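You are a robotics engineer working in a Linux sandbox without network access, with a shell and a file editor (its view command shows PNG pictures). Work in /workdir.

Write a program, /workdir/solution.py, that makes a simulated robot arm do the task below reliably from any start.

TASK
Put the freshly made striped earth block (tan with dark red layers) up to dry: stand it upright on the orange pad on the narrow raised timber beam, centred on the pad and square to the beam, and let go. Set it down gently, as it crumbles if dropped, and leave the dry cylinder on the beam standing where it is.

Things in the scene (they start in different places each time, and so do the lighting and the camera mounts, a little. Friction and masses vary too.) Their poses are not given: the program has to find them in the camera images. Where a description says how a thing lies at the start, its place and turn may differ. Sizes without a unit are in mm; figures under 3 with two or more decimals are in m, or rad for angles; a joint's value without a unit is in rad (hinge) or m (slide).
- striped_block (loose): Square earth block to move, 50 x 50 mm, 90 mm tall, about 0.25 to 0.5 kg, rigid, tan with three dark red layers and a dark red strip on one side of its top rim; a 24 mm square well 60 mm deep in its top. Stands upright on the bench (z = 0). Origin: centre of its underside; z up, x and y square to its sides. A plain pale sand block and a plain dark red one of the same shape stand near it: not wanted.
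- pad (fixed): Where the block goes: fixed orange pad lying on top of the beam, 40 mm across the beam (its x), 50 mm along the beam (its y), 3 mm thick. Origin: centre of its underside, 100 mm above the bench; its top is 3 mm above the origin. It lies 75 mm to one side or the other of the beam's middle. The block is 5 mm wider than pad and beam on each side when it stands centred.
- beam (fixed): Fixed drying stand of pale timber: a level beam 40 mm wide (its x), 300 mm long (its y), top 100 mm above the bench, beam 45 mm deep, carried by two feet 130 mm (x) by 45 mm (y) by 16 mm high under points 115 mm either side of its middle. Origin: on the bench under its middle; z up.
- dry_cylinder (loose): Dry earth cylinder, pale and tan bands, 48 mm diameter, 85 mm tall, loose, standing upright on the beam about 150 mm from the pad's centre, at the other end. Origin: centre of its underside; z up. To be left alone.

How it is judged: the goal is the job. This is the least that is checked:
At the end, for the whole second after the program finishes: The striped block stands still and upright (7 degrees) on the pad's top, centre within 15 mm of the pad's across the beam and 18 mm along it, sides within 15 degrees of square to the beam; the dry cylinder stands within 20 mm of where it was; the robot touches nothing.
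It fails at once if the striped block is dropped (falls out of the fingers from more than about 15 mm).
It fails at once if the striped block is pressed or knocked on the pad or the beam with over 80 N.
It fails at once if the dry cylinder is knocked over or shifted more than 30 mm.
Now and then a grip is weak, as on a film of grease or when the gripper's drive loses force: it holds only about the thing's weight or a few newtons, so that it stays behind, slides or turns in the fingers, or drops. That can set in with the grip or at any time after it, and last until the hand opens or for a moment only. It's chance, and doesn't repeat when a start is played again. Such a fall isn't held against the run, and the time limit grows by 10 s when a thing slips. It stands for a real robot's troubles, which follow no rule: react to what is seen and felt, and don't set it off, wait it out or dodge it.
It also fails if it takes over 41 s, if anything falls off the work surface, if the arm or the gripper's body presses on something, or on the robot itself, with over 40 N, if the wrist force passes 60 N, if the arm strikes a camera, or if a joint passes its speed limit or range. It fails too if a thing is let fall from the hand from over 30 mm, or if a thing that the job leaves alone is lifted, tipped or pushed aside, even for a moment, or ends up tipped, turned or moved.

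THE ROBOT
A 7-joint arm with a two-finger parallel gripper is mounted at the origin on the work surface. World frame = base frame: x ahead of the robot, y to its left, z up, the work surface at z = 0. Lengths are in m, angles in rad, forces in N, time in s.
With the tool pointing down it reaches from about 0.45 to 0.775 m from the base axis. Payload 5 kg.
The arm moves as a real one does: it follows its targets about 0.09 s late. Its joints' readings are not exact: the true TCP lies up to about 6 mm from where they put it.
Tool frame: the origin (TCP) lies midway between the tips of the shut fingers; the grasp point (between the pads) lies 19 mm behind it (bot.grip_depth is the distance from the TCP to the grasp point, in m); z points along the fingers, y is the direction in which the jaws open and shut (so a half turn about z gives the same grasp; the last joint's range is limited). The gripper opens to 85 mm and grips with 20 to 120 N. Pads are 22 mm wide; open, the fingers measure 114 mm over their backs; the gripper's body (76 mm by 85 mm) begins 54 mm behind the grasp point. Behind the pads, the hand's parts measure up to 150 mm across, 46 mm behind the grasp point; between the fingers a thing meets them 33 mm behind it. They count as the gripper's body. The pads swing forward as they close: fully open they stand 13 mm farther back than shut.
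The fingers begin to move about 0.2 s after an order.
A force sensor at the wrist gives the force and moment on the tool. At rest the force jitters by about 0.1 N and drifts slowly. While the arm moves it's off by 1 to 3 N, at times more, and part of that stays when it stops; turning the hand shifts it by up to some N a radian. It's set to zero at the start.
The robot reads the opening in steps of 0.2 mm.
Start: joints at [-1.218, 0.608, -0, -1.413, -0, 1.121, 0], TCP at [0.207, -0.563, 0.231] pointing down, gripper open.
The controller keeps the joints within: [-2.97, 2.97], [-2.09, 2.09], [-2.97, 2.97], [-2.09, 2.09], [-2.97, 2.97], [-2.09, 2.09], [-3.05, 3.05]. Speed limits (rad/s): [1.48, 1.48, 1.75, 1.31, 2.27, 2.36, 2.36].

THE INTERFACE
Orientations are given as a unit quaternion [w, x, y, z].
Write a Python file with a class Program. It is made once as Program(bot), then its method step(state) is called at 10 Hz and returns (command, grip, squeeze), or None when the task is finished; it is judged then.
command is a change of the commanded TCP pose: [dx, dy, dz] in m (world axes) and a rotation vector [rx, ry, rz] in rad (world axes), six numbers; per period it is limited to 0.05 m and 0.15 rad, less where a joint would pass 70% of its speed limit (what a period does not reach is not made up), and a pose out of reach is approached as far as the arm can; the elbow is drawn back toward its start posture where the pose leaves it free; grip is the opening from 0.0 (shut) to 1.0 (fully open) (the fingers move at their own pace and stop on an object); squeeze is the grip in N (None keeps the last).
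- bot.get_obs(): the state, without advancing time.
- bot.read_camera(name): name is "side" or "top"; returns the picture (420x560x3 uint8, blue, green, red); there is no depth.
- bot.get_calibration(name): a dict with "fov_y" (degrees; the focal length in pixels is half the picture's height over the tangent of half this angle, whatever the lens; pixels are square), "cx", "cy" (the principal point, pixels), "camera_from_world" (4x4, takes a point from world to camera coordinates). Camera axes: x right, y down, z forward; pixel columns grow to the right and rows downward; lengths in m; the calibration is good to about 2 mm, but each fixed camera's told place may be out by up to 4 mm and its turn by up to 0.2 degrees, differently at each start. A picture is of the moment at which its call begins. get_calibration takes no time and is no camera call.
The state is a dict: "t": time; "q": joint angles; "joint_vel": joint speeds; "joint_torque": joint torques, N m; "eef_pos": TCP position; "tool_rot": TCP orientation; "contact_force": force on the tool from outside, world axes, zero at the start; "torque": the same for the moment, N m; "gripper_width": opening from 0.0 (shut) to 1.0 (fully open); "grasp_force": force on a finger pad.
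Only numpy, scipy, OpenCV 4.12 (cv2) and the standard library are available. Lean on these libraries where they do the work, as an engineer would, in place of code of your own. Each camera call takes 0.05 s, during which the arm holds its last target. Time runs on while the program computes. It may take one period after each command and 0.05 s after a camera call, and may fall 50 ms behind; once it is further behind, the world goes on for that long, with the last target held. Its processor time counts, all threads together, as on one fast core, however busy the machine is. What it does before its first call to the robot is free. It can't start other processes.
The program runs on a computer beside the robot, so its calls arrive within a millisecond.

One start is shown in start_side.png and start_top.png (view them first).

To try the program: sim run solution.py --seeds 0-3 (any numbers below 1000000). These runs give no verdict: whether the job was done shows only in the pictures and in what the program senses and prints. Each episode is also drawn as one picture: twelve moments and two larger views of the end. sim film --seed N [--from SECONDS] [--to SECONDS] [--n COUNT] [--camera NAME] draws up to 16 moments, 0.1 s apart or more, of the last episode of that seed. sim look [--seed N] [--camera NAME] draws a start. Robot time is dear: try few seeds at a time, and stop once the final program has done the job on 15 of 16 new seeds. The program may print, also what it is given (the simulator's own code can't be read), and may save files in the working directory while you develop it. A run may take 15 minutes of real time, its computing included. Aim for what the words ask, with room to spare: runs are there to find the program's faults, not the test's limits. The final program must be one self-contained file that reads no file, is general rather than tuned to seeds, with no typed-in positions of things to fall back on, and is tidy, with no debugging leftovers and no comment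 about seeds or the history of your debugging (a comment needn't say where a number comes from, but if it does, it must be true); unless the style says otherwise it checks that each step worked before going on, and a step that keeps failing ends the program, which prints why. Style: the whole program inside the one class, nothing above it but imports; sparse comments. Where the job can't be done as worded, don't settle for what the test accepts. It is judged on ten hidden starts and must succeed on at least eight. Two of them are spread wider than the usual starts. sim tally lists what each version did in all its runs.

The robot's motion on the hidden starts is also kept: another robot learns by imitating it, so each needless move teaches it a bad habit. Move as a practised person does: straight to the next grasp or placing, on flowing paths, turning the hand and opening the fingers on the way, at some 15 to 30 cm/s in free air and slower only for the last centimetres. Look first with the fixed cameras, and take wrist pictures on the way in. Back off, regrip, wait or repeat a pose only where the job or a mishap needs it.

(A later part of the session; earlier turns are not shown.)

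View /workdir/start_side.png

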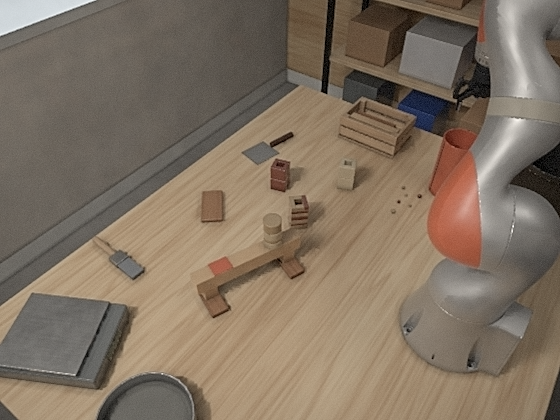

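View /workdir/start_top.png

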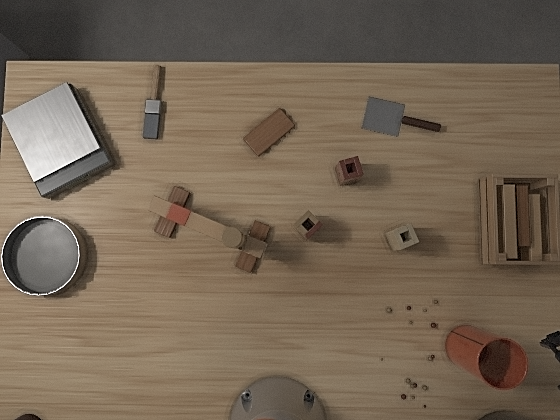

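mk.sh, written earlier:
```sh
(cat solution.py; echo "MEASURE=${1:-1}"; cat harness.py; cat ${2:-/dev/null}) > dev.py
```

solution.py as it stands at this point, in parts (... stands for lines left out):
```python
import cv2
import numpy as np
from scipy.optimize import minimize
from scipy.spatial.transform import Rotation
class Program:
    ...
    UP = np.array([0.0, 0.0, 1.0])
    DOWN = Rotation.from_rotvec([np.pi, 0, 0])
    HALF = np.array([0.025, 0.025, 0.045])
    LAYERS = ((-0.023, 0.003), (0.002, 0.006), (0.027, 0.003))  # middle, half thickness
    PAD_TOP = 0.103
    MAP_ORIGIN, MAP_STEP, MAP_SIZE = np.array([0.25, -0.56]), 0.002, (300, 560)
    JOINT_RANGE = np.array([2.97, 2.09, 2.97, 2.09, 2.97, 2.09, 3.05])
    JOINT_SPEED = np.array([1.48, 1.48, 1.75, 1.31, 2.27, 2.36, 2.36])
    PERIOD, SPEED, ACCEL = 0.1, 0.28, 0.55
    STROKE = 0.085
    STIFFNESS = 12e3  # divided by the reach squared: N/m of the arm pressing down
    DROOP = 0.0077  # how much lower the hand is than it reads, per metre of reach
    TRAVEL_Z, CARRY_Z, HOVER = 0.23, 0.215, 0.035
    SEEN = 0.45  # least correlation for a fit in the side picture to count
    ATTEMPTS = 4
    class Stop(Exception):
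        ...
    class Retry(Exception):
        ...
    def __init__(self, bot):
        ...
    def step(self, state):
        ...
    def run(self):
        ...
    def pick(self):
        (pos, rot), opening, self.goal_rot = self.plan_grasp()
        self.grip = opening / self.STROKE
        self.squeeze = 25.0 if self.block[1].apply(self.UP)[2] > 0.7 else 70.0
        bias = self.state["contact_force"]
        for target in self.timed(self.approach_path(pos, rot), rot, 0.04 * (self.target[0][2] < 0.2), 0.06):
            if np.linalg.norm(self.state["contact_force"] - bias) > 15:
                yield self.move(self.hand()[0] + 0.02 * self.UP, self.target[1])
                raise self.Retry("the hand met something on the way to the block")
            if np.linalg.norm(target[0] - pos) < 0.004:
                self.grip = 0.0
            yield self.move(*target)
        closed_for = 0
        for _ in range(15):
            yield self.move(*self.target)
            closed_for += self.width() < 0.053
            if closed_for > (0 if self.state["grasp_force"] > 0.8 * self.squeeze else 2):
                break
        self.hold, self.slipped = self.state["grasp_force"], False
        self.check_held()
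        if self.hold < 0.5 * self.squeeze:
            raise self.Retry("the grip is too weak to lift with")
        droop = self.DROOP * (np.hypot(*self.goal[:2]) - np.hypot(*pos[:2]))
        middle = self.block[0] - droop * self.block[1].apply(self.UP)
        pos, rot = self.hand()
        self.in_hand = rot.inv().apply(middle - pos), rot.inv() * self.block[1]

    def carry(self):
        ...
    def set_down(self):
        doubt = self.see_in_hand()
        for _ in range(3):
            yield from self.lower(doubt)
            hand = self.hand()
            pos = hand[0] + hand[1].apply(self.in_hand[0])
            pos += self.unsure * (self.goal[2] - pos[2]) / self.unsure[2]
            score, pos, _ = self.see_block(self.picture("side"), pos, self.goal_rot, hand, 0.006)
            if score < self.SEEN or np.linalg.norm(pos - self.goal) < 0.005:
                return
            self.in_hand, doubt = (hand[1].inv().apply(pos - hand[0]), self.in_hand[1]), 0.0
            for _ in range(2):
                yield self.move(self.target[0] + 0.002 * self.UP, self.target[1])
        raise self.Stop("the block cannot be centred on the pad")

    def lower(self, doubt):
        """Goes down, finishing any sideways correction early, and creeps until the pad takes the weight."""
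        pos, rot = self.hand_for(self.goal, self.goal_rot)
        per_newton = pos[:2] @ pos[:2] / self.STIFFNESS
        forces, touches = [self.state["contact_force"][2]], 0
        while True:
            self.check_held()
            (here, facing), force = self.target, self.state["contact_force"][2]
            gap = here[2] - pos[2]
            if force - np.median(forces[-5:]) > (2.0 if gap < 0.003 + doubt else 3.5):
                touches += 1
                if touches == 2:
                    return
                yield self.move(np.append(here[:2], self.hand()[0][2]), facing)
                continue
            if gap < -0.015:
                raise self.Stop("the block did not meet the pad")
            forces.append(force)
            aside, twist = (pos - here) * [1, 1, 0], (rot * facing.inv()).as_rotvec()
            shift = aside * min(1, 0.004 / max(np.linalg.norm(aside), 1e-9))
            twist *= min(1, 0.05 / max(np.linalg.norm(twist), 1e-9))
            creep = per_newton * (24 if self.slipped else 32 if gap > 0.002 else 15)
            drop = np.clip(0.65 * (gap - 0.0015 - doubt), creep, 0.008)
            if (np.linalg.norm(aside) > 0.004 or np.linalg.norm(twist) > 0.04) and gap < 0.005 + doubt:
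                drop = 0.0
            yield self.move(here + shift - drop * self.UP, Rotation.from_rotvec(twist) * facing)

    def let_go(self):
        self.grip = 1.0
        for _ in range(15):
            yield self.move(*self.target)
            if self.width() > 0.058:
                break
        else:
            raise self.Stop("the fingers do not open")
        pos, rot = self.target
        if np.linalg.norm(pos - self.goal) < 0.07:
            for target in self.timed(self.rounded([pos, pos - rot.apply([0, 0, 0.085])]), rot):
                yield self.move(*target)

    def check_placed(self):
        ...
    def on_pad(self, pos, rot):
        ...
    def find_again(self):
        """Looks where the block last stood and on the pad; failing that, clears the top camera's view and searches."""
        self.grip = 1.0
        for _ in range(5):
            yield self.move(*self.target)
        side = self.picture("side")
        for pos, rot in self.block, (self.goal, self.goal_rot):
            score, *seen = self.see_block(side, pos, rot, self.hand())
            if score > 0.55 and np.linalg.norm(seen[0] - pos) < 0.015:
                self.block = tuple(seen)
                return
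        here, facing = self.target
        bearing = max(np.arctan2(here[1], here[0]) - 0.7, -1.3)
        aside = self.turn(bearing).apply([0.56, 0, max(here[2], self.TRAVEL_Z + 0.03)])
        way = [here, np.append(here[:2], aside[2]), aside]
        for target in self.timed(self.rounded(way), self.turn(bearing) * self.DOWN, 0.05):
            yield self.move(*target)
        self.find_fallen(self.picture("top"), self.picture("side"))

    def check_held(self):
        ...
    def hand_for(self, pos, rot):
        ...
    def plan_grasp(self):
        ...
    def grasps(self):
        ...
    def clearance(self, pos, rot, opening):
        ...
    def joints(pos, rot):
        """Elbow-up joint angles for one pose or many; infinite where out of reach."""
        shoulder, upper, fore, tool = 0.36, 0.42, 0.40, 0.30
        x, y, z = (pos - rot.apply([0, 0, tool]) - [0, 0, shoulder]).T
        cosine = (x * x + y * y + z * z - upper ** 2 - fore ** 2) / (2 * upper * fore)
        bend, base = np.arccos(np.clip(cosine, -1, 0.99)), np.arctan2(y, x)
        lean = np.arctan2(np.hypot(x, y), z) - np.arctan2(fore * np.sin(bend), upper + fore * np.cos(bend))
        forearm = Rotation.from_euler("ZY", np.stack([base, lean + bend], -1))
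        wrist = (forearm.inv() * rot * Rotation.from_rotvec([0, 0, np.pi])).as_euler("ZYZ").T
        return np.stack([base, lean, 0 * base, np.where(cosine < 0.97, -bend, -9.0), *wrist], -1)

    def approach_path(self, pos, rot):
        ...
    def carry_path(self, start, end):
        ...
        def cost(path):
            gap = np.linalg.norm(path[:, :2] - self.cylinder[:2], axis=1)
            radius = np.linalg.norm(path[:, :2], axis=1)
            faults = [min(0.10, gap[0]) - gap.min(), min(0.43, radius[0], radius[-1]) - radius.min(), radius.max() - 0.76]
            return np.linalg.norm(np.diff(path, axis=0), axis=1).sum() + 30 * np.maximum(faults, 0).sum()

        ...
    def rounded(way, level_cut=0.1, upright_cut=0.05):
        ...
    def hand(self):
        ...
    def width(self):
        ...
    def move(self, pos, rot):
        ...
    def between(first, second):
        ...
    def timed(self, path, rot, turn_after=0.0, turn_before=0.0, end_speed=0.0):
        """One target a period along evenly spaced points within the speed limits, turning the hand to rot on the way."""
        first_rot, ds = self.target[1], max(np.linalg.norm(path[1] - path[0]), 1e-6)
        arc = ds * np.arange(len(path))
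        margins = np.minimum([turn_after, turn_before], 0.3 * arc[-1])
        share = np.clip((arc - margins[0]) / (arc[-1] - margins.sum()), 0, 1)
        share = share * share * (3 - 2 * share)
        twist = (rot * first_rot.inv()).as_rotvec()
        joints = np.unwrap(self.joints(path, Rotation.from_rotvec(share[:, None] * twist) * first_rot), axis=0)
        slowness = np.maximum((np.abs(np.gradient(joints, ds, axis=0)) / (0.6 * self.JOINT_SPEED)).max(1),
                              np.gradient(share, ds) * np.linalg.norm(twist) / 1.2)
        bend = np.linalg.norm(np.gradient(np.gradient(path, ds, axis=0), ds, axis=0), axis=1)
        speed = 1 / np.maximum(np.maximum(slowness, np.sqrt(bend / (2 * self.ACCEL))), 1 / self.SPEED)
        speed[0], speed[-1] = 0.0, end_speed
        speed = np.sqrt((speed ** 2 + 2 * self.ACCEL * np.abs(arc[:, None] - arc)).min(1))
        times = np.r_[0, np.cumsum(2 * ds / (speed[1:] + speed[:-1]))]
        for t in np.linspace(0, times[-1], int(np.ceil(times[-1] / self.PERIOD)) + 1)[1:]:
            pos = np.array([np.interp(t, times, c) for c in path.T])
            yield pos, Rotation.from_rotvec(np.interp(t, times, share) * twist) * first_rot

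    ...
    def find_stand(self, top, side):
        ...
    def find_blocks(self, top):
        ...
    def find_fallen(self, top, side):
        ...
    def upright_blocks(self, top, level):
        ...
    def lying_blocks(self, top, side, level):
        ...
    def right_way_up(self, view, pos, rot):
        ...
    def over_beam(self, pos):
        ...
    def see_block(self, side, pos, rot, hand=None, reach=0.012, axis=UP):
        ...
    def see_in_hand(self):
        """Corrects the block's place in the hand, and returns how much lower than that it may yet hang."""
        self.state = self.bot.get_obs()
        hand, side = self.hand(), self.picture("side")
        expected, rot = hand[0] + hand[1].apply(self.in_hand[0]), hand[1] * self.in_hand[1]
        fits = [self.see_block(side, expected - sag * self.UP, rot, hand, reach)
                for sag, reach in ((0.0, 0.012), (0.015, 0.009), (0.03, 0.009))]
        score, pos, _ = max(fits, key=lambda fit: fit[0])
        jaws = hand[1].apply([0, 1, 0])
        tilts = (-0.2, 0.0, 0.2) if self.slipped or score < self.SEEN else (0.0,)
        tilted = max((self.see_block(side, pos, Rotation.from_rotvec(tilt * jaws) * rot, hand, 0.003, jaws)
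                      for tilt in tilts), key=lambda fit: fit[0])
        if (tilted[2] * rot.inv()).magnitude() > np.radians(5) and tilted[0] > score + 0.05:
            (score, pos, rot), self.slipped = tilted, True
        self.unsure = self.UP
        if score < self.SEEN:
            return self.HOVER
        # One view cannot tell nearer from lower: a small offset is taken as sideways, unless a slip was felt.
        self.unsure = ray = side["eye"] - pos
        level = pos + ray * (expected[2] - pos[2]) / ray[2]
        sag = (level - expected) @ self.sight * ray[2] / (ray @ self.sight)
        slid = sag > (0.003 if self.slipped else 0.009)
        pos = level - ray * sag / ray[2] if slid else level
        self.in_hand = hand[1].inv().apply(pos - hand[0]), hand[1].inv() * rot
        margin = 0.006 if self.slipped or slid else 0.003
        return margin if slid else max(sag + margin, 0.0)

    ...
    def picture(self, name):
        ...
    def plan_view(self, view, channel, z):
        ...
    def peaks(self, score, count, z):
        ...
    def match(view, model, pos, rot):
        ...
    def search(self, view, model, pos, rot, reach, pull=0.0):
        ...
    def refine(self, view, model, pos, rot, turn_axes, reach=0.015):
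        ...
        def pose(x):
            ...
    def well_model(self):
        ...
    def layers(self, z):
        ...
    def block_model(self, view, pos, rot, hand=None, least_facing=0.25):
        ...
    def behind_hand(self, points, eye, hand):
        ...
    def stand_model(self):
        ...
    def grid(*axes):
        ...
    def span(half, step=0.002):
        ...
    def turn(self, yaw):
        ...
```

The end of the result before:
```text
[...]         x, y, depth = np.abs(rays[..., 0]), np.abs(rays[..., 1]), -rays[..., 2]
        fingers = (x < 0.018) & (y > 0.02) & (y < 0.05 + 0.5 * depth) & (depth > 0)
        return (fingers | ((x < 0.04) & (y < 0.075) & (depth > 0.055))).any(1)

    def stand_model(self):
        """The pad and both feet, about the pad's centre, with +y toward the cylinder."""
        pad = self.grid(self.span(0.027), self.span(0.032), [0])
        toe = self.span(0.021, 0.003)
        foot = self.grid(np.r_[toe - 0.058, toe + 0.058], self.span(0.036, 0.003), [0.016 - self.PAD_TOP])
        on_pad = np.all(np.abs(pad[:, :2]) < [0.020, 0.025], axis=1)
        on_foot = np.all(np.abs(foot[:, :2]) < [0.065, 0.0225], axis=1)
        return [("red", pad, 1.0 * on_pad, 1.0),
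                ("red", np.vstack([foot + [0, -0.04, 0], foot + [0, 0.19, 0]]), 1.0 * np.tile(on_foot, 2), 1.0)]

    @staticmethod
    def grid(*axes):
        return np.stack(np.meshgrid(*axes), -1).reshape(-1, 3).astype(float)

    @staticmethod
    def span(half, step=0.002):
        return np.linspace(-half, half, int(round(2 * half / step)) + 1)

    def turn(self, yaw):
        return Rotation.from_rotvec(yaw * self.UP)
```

```bash
cd /workdir; cat > ed9.py <<'E'
exec(open('ed.py').read().split('rep("0.1,')[0])
rep("forces, touches = [self.state[\"contact_force\"][2]], 0","forces, touched_at = [self.state[\"contact_force\"][2]], np.inf")
rep("""                touches += 1
                if touches == 2:
                    return
                yield self.move(np.append(here[:2], self.hand()[0][2]), facing)
""","""                if abs(self.hand()[0][2] - touched_at) < 0.0015:
                    return
                touched_at = self.hand()[0][2]
                yield self.move(np.append(here[:2], touched_at), facing)
""")
rep("""        for _ in range(3):
            yield from self.lower(doubt)""","""        for tolerance in 0.005, 0.005, 0.012:
            yield from self.lower(doubt)""")
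rep("""            pos += self.unsure * (self.goal[2] - pos[2]) / self.unsure[2]
""","""            early = pos[2] - self.goal[2]
            pos -= early * (self.ray / self.ray[2] if abs(early) < 0.010 else self.UP)
""")
rep("np.linalg.norm(pos - self.goal) < 0.005:","np.linalg.norm(pos - self.goal) < tolerance:")
rep("        self.unsure = self.UP\n        if score < self.SEEN:\n","        if score < self.SEEN:\n            self.ray = self.UP\n")
rep("self.unsure = ray =","self.ray = ray =")
rep("""        (pos, rot), opening, self.goal_rot = self.plan_grasp()
        self.grip = opening / self.STROKE
""","""        (pos, rot), self.opening, self.goal_rot = self.plan_grasp()
        self.grip = self.opening / self.STROKE
""")
rep("""        self.grip = 1.0
        for _ in range(5):""","""        self.grip = self.opening / self.STROKE
        for _ in range(5):""")
rep("; infinite where out of reach.","; the elbow's is put out of range where it cannot reach.")
rep("""            faults = [min(0.10, gap[0]) - gap.min(), min(0.43, radius[0], radius[-1]) - radius.min(), radius.max() - 0.76]
""","""            faults = [min(0.10, gap[0]) - gap.min(), min(0.43, radius[0], radius[-1]) - radius.min(),
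                      radius.max() - 0.76]
""")
rep('''        """One target a period along evenly spaced points within the speed limits, turning the hand to rot on the way."""''','''        """One target a period along evenly spaced points, within the speed limits, turning to rot on the way."""''')
rep("""        bias = self.state["contact_force"]
        for target in self.timed(self.approach_path(pos, rot), rot, 0.04 * (self.target[0][2] < 0.2), 0.06):""","""        bias, turn_after = self.state["contact_force"], 0.04 if self.target[0][2] < 0.2 else 0.0
        for target in self.timed(self.approach_path(pos, rot), rot, turn_after, 0.06):""")
open('solution.py','w').write(s)
E
python3 ed9.py; awk 'length>120{print FILENAME": "FNR}' solution.py; sim run solution.py --seeds 300-307 | grep -v -e printed | sed 's/(forces.*limit)//'
```

```text
seed 300: ran (11.46 s, 0.11 s of it while the program computed)
  peaks : {'wrist_N': 11.55, 'joint_speed': 0.59}
    Done: the block stands 0.6 mm from the pad's centre.
seed 301: ran (9.62 s, 0.07 s of it while the program computed)
  peaks : {'wrist_N': 11.83, 'joint_speed': 0.35}
    Done: the block stands 0.5 mm from the pad's centre.
seed 302: ran (9.95 s, 0.1 s of it while the program computed)
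  peaks : {'wrist_N': 6.66, 'joint_speed': 0.59}
    Done: the block stands 0.6 mm from the pad's centre.
seed 303: ran (9.65 s, 0.1 s of it while the program computed)
  peaks : {'wrist_N': 6.29, 'joint_speed': 0.37}
    Done: the block stands 1.6 mm from the pad's centre.
seed 304: ran (9.87 s, 0.12 s of it while the program computed)
  peaks : {'wrist_N': 10.9, 'joint_speed': 0.6}
    Done: the block stands 0.4 mm from the pad's centre.
seed 305: ran (12.77 s, 0.07 s of it while the program computed)
  peaks : {'wrist_N': 13.3, 'joint_speed': 0.54}
    Attempt 1 failed: the block is not between the fingers.
    Done: the block stands 0.5 mm from the pad's centre.
seed 306: ran (10.66 s, 0.11 s of it while the program computed)
  peaks : {'wrist_N': 11.56, 'joint_speed': 0.54}
    Done: the block stands 1.2 mm from the pad's centre.
seed 307: ran (10.68 s, 0.08 s of it while the program computed)
  peaks : {'wrist_N': 9.01, 'joint_speed': 0.45}
    Done: the block stands 2.4 mm from the pad's centre.
seed 300 drawn, picture: /workdir/pics/film_80_300.png
seed 301 drawn, picture: /workdir/pics/film_80_301.png
seed 302 drawn, picture: /workdir/pics/film_80_302.png
seed 303 drawn, picture: /workdir/pics/film_80_303.png
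seed 304 drawn, picture: /workdir/pics/film_80_304.png
seed 305 drawn, picture: /workdir/pics/film_80_305.png
seed 306 drawn, picture: /workdir/pics/film_80_306.png
seed 307 drawn, picture: /workdir/pics/film_80_307.png
8 run
```

```bash
cd /workdir; sim run solution.py --seeds 308-315 | grep -v -e printed -e drawn | sed 's/(forces.*limit)//'; python3 - <<'E'
import cv2,glob,numpy as np
ims=[]
for s in range(300,316):
    im=cv2.imread(glob.glob(f'pics/film_*_{s}.png')[0]); a=im[675+130:675+410,600+90:600+460]
    b=cv2.resize(im[0:225,0:300],(600,450),interpolation=cv2.INTER_CUBIC)[130:410,90:460]
    ims.append(cv2.putText(np.hstack([b,a]),str(s),(5,20),0,.7,(0,255,0),2))
cv2.imwrite('e1.png',np.vstack([np.hstack(ims[i:i+2]) for i in range(0,8,2)]));cv2.imwrite('e2.png',np.vstack([np.hstack(ims[i:i+2]) for i in range(8,16,2)]))
E
```

View /workdir/e1.png

View /workdir/e2.png

```text
seed 308: ran (9.1 s, 0.05 s of it while the program computed)
  peaks : {'wrist_N': 6.98, 'joint_speed': 0.56}
    Done: the block stands 0.6 mm from the pad's centre.
seed 309: ran (9.46 s, 0.11 s of it while the program computed)
  peaks : {'wrist_N': 6.42, 'joint_speed': 0.29}
    Done: the block stands 0.3 mm from the pad's centre.
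seed 310: ran (10.22 s, 0.07 s of it while the program computed)
  peaks : {'wrist_N': 5.23, 'joint_speed': 0.6}
    Done: the block stands 1.1 mm from the pad's centre.
seed 311: ran (10.26 s, 0.21 s of it while the program computed)
  peaks : {'wrist_N': 5.97, 'joint_speed': 0.44}
    Done: the block stands 0.9 mm from the pad's centre.
seed 312: ran (9.82 s, 0.07 s of it while the program computed)
  peaks : {'wrist_N': 12.39, 'joint_speed': 0.45}
    Done: the block stands 0.2 mm from the pad's centre.
seed 313: ran (9.82 s, 0.07 s of it while the program computed)
  peaks : {'wrist_N': 6.18, 'joint_speed': 0.33}
    Done: the block stands 0.4 mm from the pad's centre.
seed 314: ran (12.2 s)
  peaks : {'wrist_N': 8.73, 'joint_speed': 0.33}
    Attempt 1 failed: the block is not between the fingers.
    Done: the block stands 0.5 mm from the pad's centre.
seed 315: ran (9.7 s, 0.05 s of it while the program computed)
  peaks : {'wrist_N': 11.19, 'joint_speed': 0.34}
    Done: the block stands 1.2 mm from the pad's centre.
8 run
```

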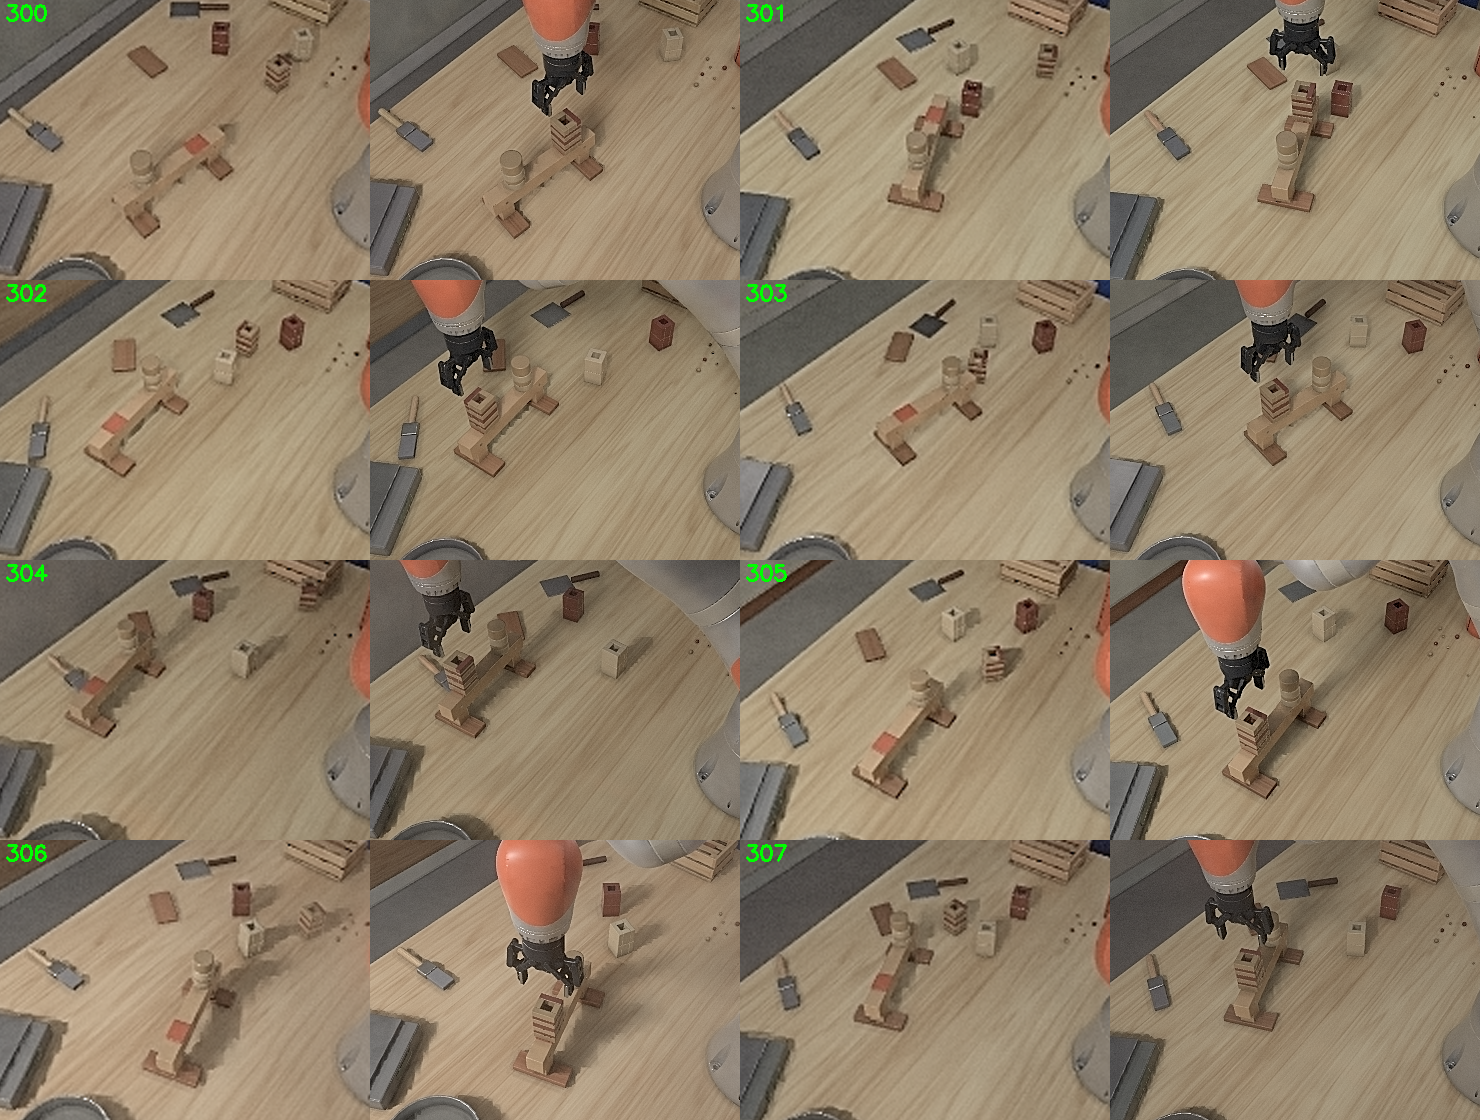

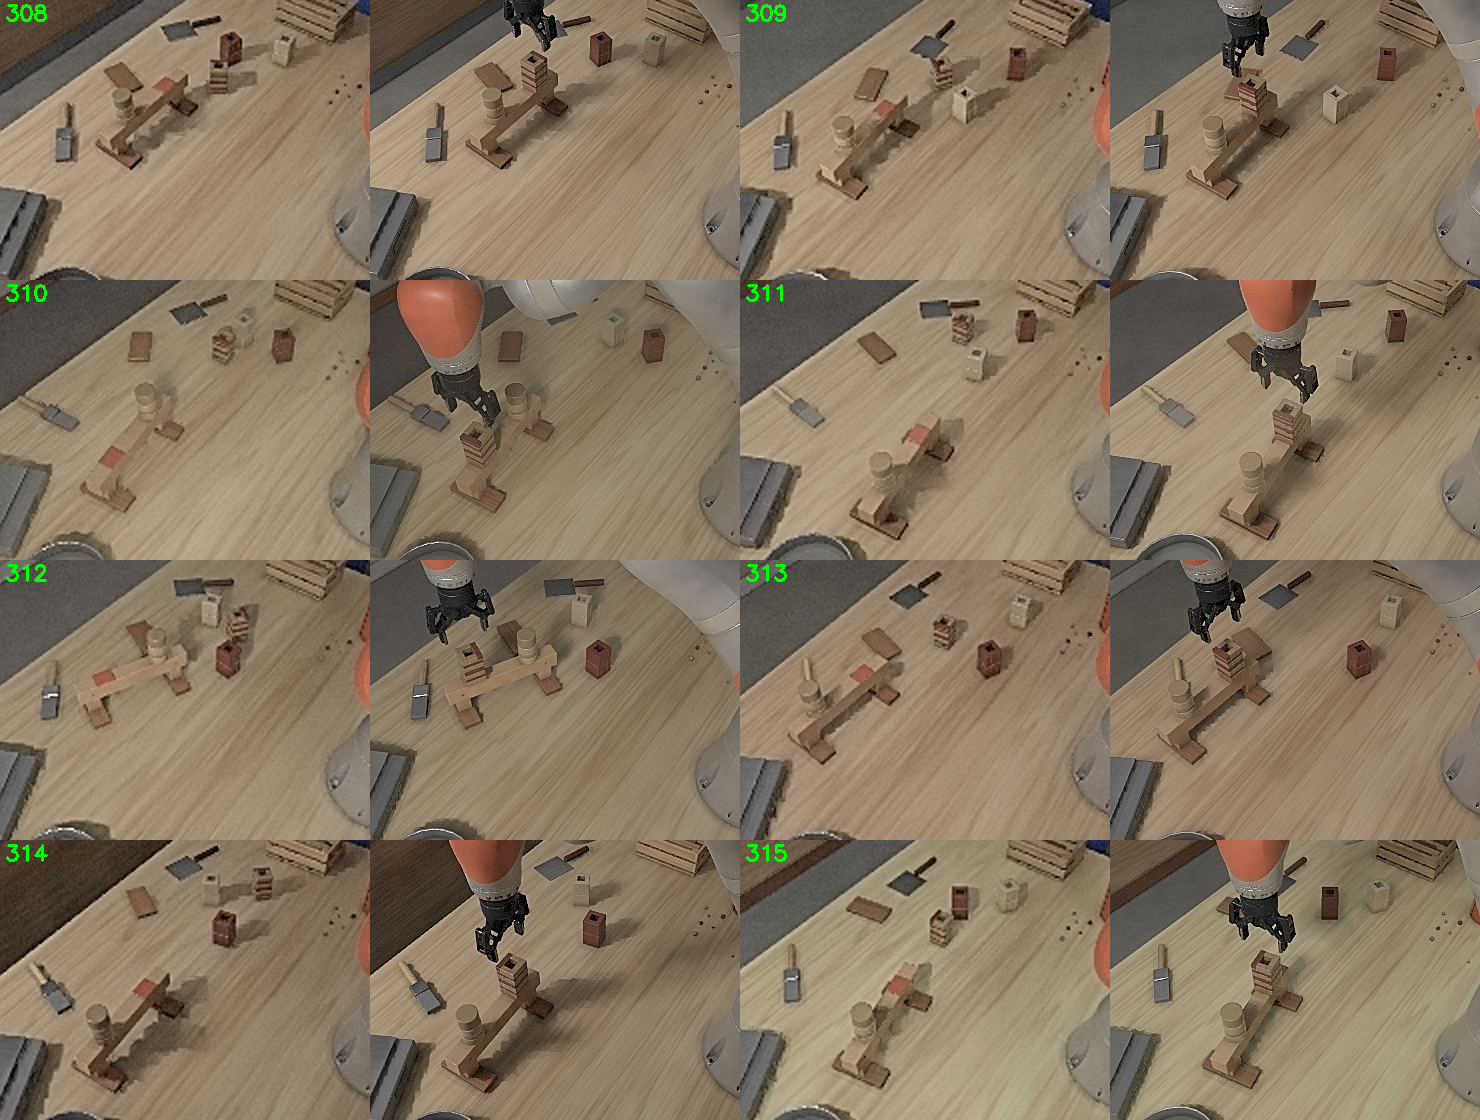

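```bash
cd /workdir; sim film --seed 305 --from 3.0 --to 4.8 --n 8; sim film --seed 314 --from 2.4 --to 4.2 --n 8; sim film --seed 306 --from 5.5 --to 10.5 --n 8; sim tally | tail -15; python3 - <<'E'
import cv2,glob,numpy as np,os
ims=[cv2.imread(max(glob.glob(f'pics/part_*_{s}.png'),key=os.path.getmtime)) for s in (305,314,306)]
cv2.imwrite('z.png',np.vstack(ims))
E
```

View /workdir/z.png

```text
picture: /workdir/pics/part_1_305.png
picture: /workdir/pics/part_2_314.png
picture: /workdir/pics/part_3_306.png
version 1, grab.py: 40 runs, on seeds 0-15,200-223; peak wrist force 0 N, highest fall 0 mm, largest shift of a thing to be left alone 0 mm
version 2, dev.py: 2 runs, on seeds 0-1; peak wrist force 36 N, highest fall 0 mm, largest shift of a thing to be left alone 0 mm
version 3, dev.py: 6 runs, on seeds 1-6; peak wrist force 36 N, highest fall 0 mm, largest shift of a thing to be left alone 0 mm
version 4, dev.py: 8 runs, on seeds 6-13; peak wrist force 13 N, highest fall 0 mm, largest shift of a thing to be left alone 0 mm
version 5, dev.py: 1 runs, on seeds 14; peak wrist force 11 N, highest fall 0 mm, largest shift of a thing to be left alone 0 mm
version 6, dev.py: 2 runs, on seeds 15-16; peak wrist force 10 N, highest fall 106 mm, largest shift of a thing to be left alone 0 mm
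version 7, dev.py: 8 runs, on seeds 100-107; peak wrist force 12 N, highest fall 0 mm, largest shift of a thing to be left alone 0 mm
version 8, dev.py: 2 runs, on seeds 104-105; peak wrist force 8 N, highest fall 0 mm, largest shift of a thing to be left alone 0 mm
version 9, dev.py: 3 runs, on seeds 17-19; peak wrist force 13 N, highest fall 133 mm, largest shift of a thing to be left alone 13 mm
version 10, solution.py as it stands: 16 runs, on seeds 300-315; peak wrist force 13 N, highest fall 0 mm, largest shift of a thing to be left alone 0 mm
```

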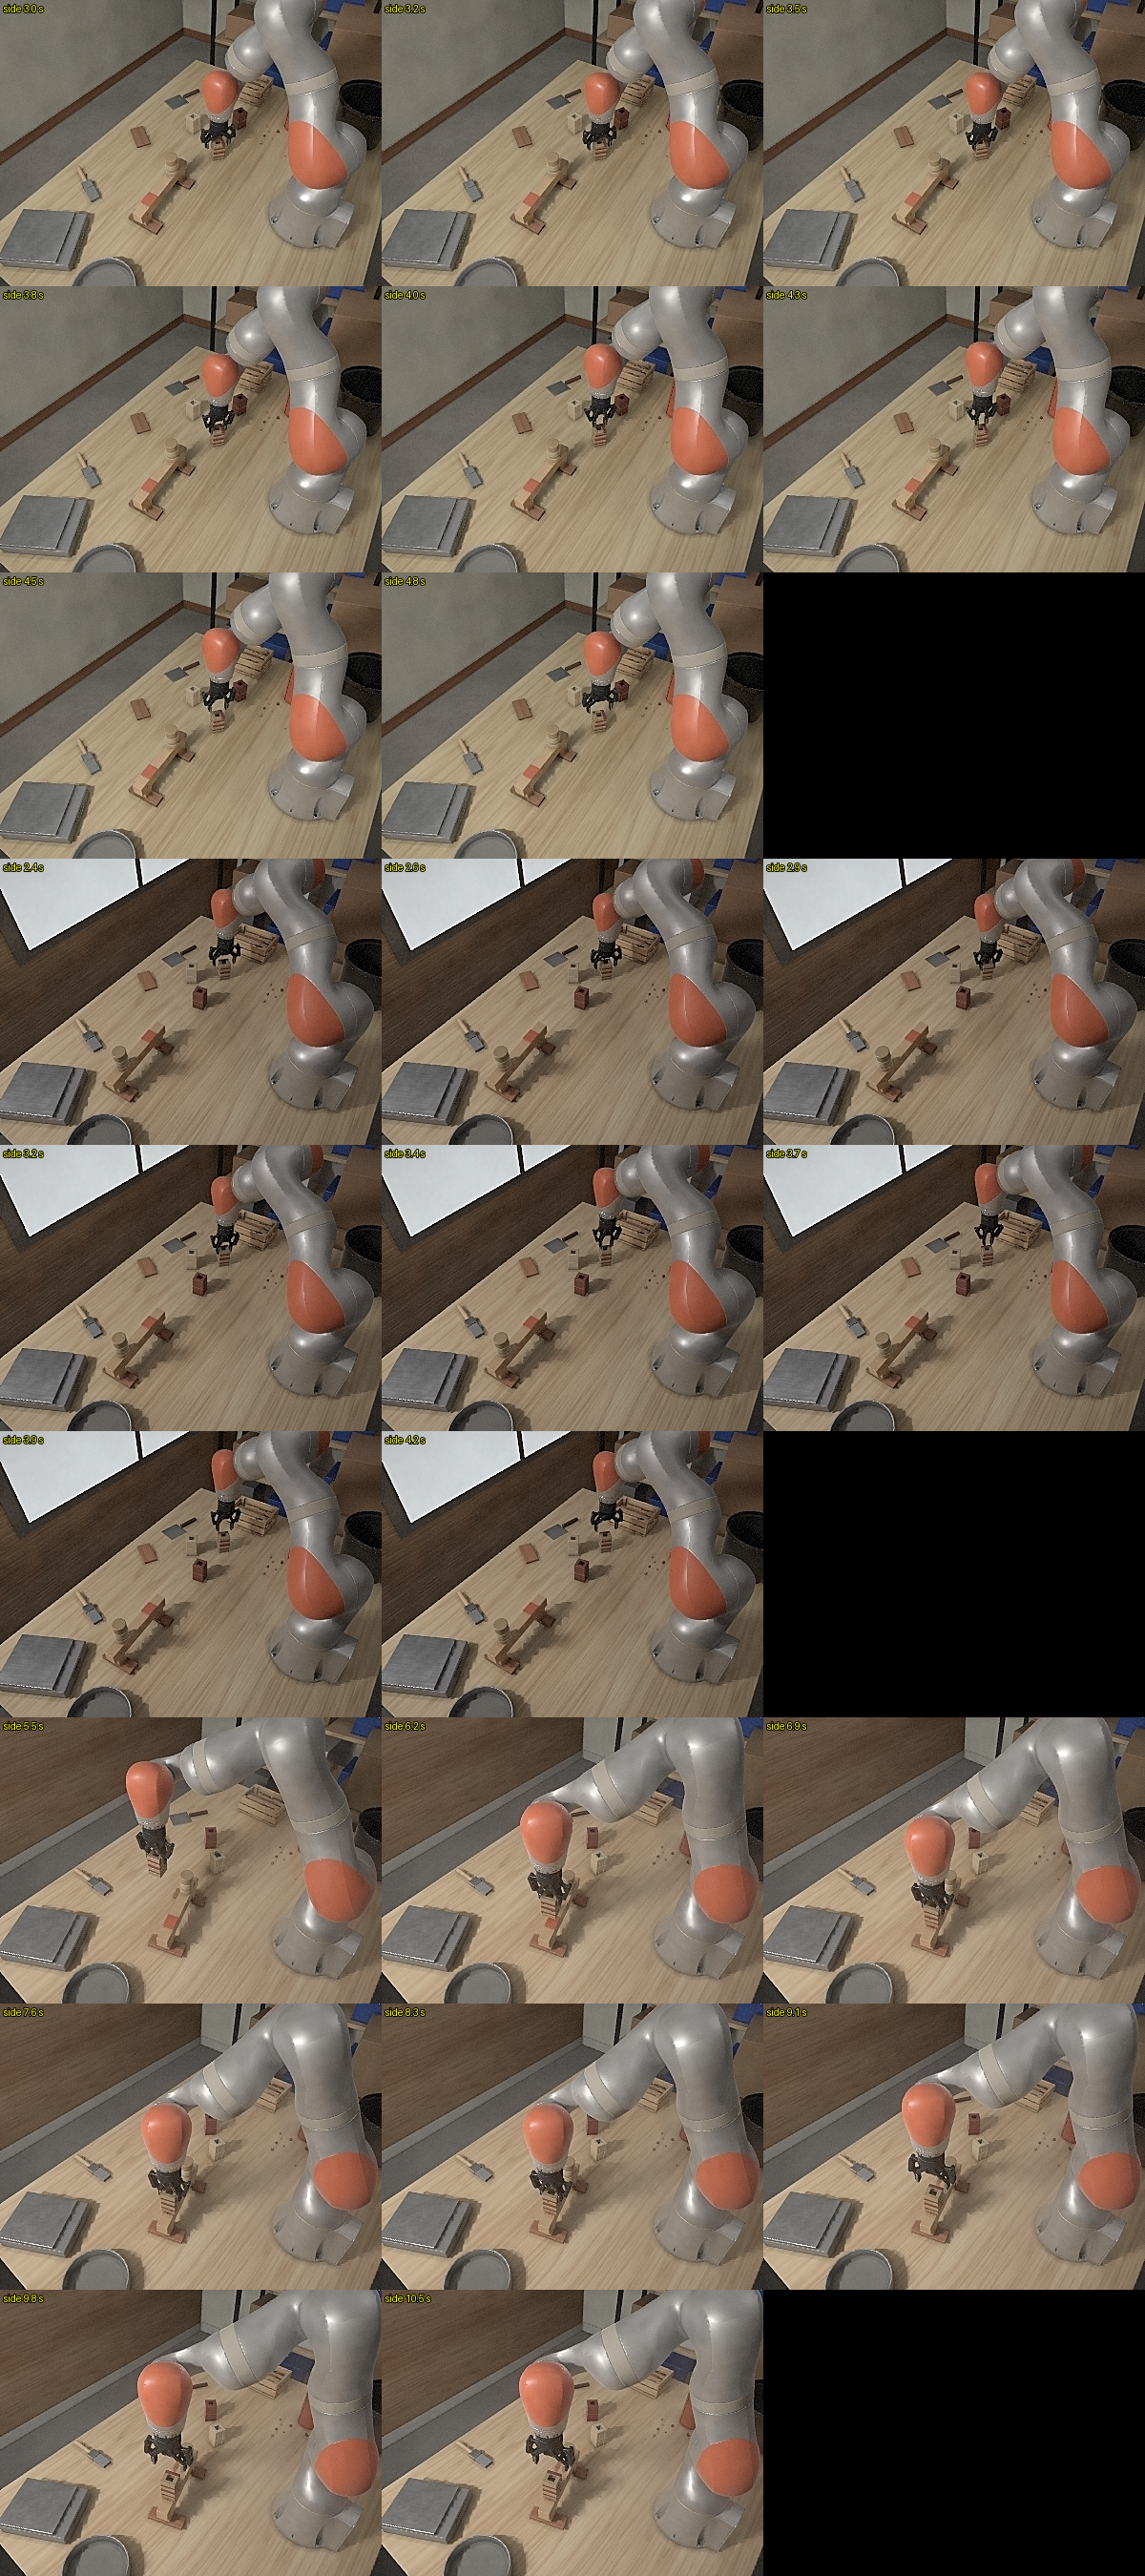

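```bash
cd /workdir; python3 - <<'E'
import pickle,numpy as np,solution
for k in (29,30):
    L=pickle.load(open('logs/%03d.pkl'%k,'rb')); p=solution.Program(None); p.find_stand(L['pics'][0][2],L['pics'][1][2])
    for t,n,v,_ in L['pics']:
        if n=='top': print(k,round(t,1),[(round(float(s),2),(q[:2]*1e3).round().tolist()) for s,q,r in p.upright_blocks(v,0)])
E
mkdir -p dev && mv ed*.py t[0-9]*.py p2.py proto.py vis.py grab.py mont.py zoom.py show.py fitpic.py harness.py inj.py i.py dev.py mk.sh prof.npy z.png e1.png e2.png m_*.png data logs dev/; rm -rf __pycache__; ls; sim tally | tail -1
```

```text
29 0.0 [(0.34, [645.0, -236.0]), (-0.07, [438.0, -354.0]), (0.95, [549.0, -111.0])]
29 8.4 [(0.94, [630.0, 91.0])]
30 0.0 [(0.39, [517.0, -68.0]), (-0.26, [424.0, -315.0]), (0.93, [601.0, -186.0])]
30 8.1 [(0.37, [521.0, -79.0]), (0.18, [424.0, -315.0])]
dev
pics
solution.py
start_side.png
start_top.png
version 10, solution.py as it stands: 16 runs, on seeds 300-315; peak wrist force 13 N, highest fall 0 mm, largest shift of a thing to be left alone 0 mm
```

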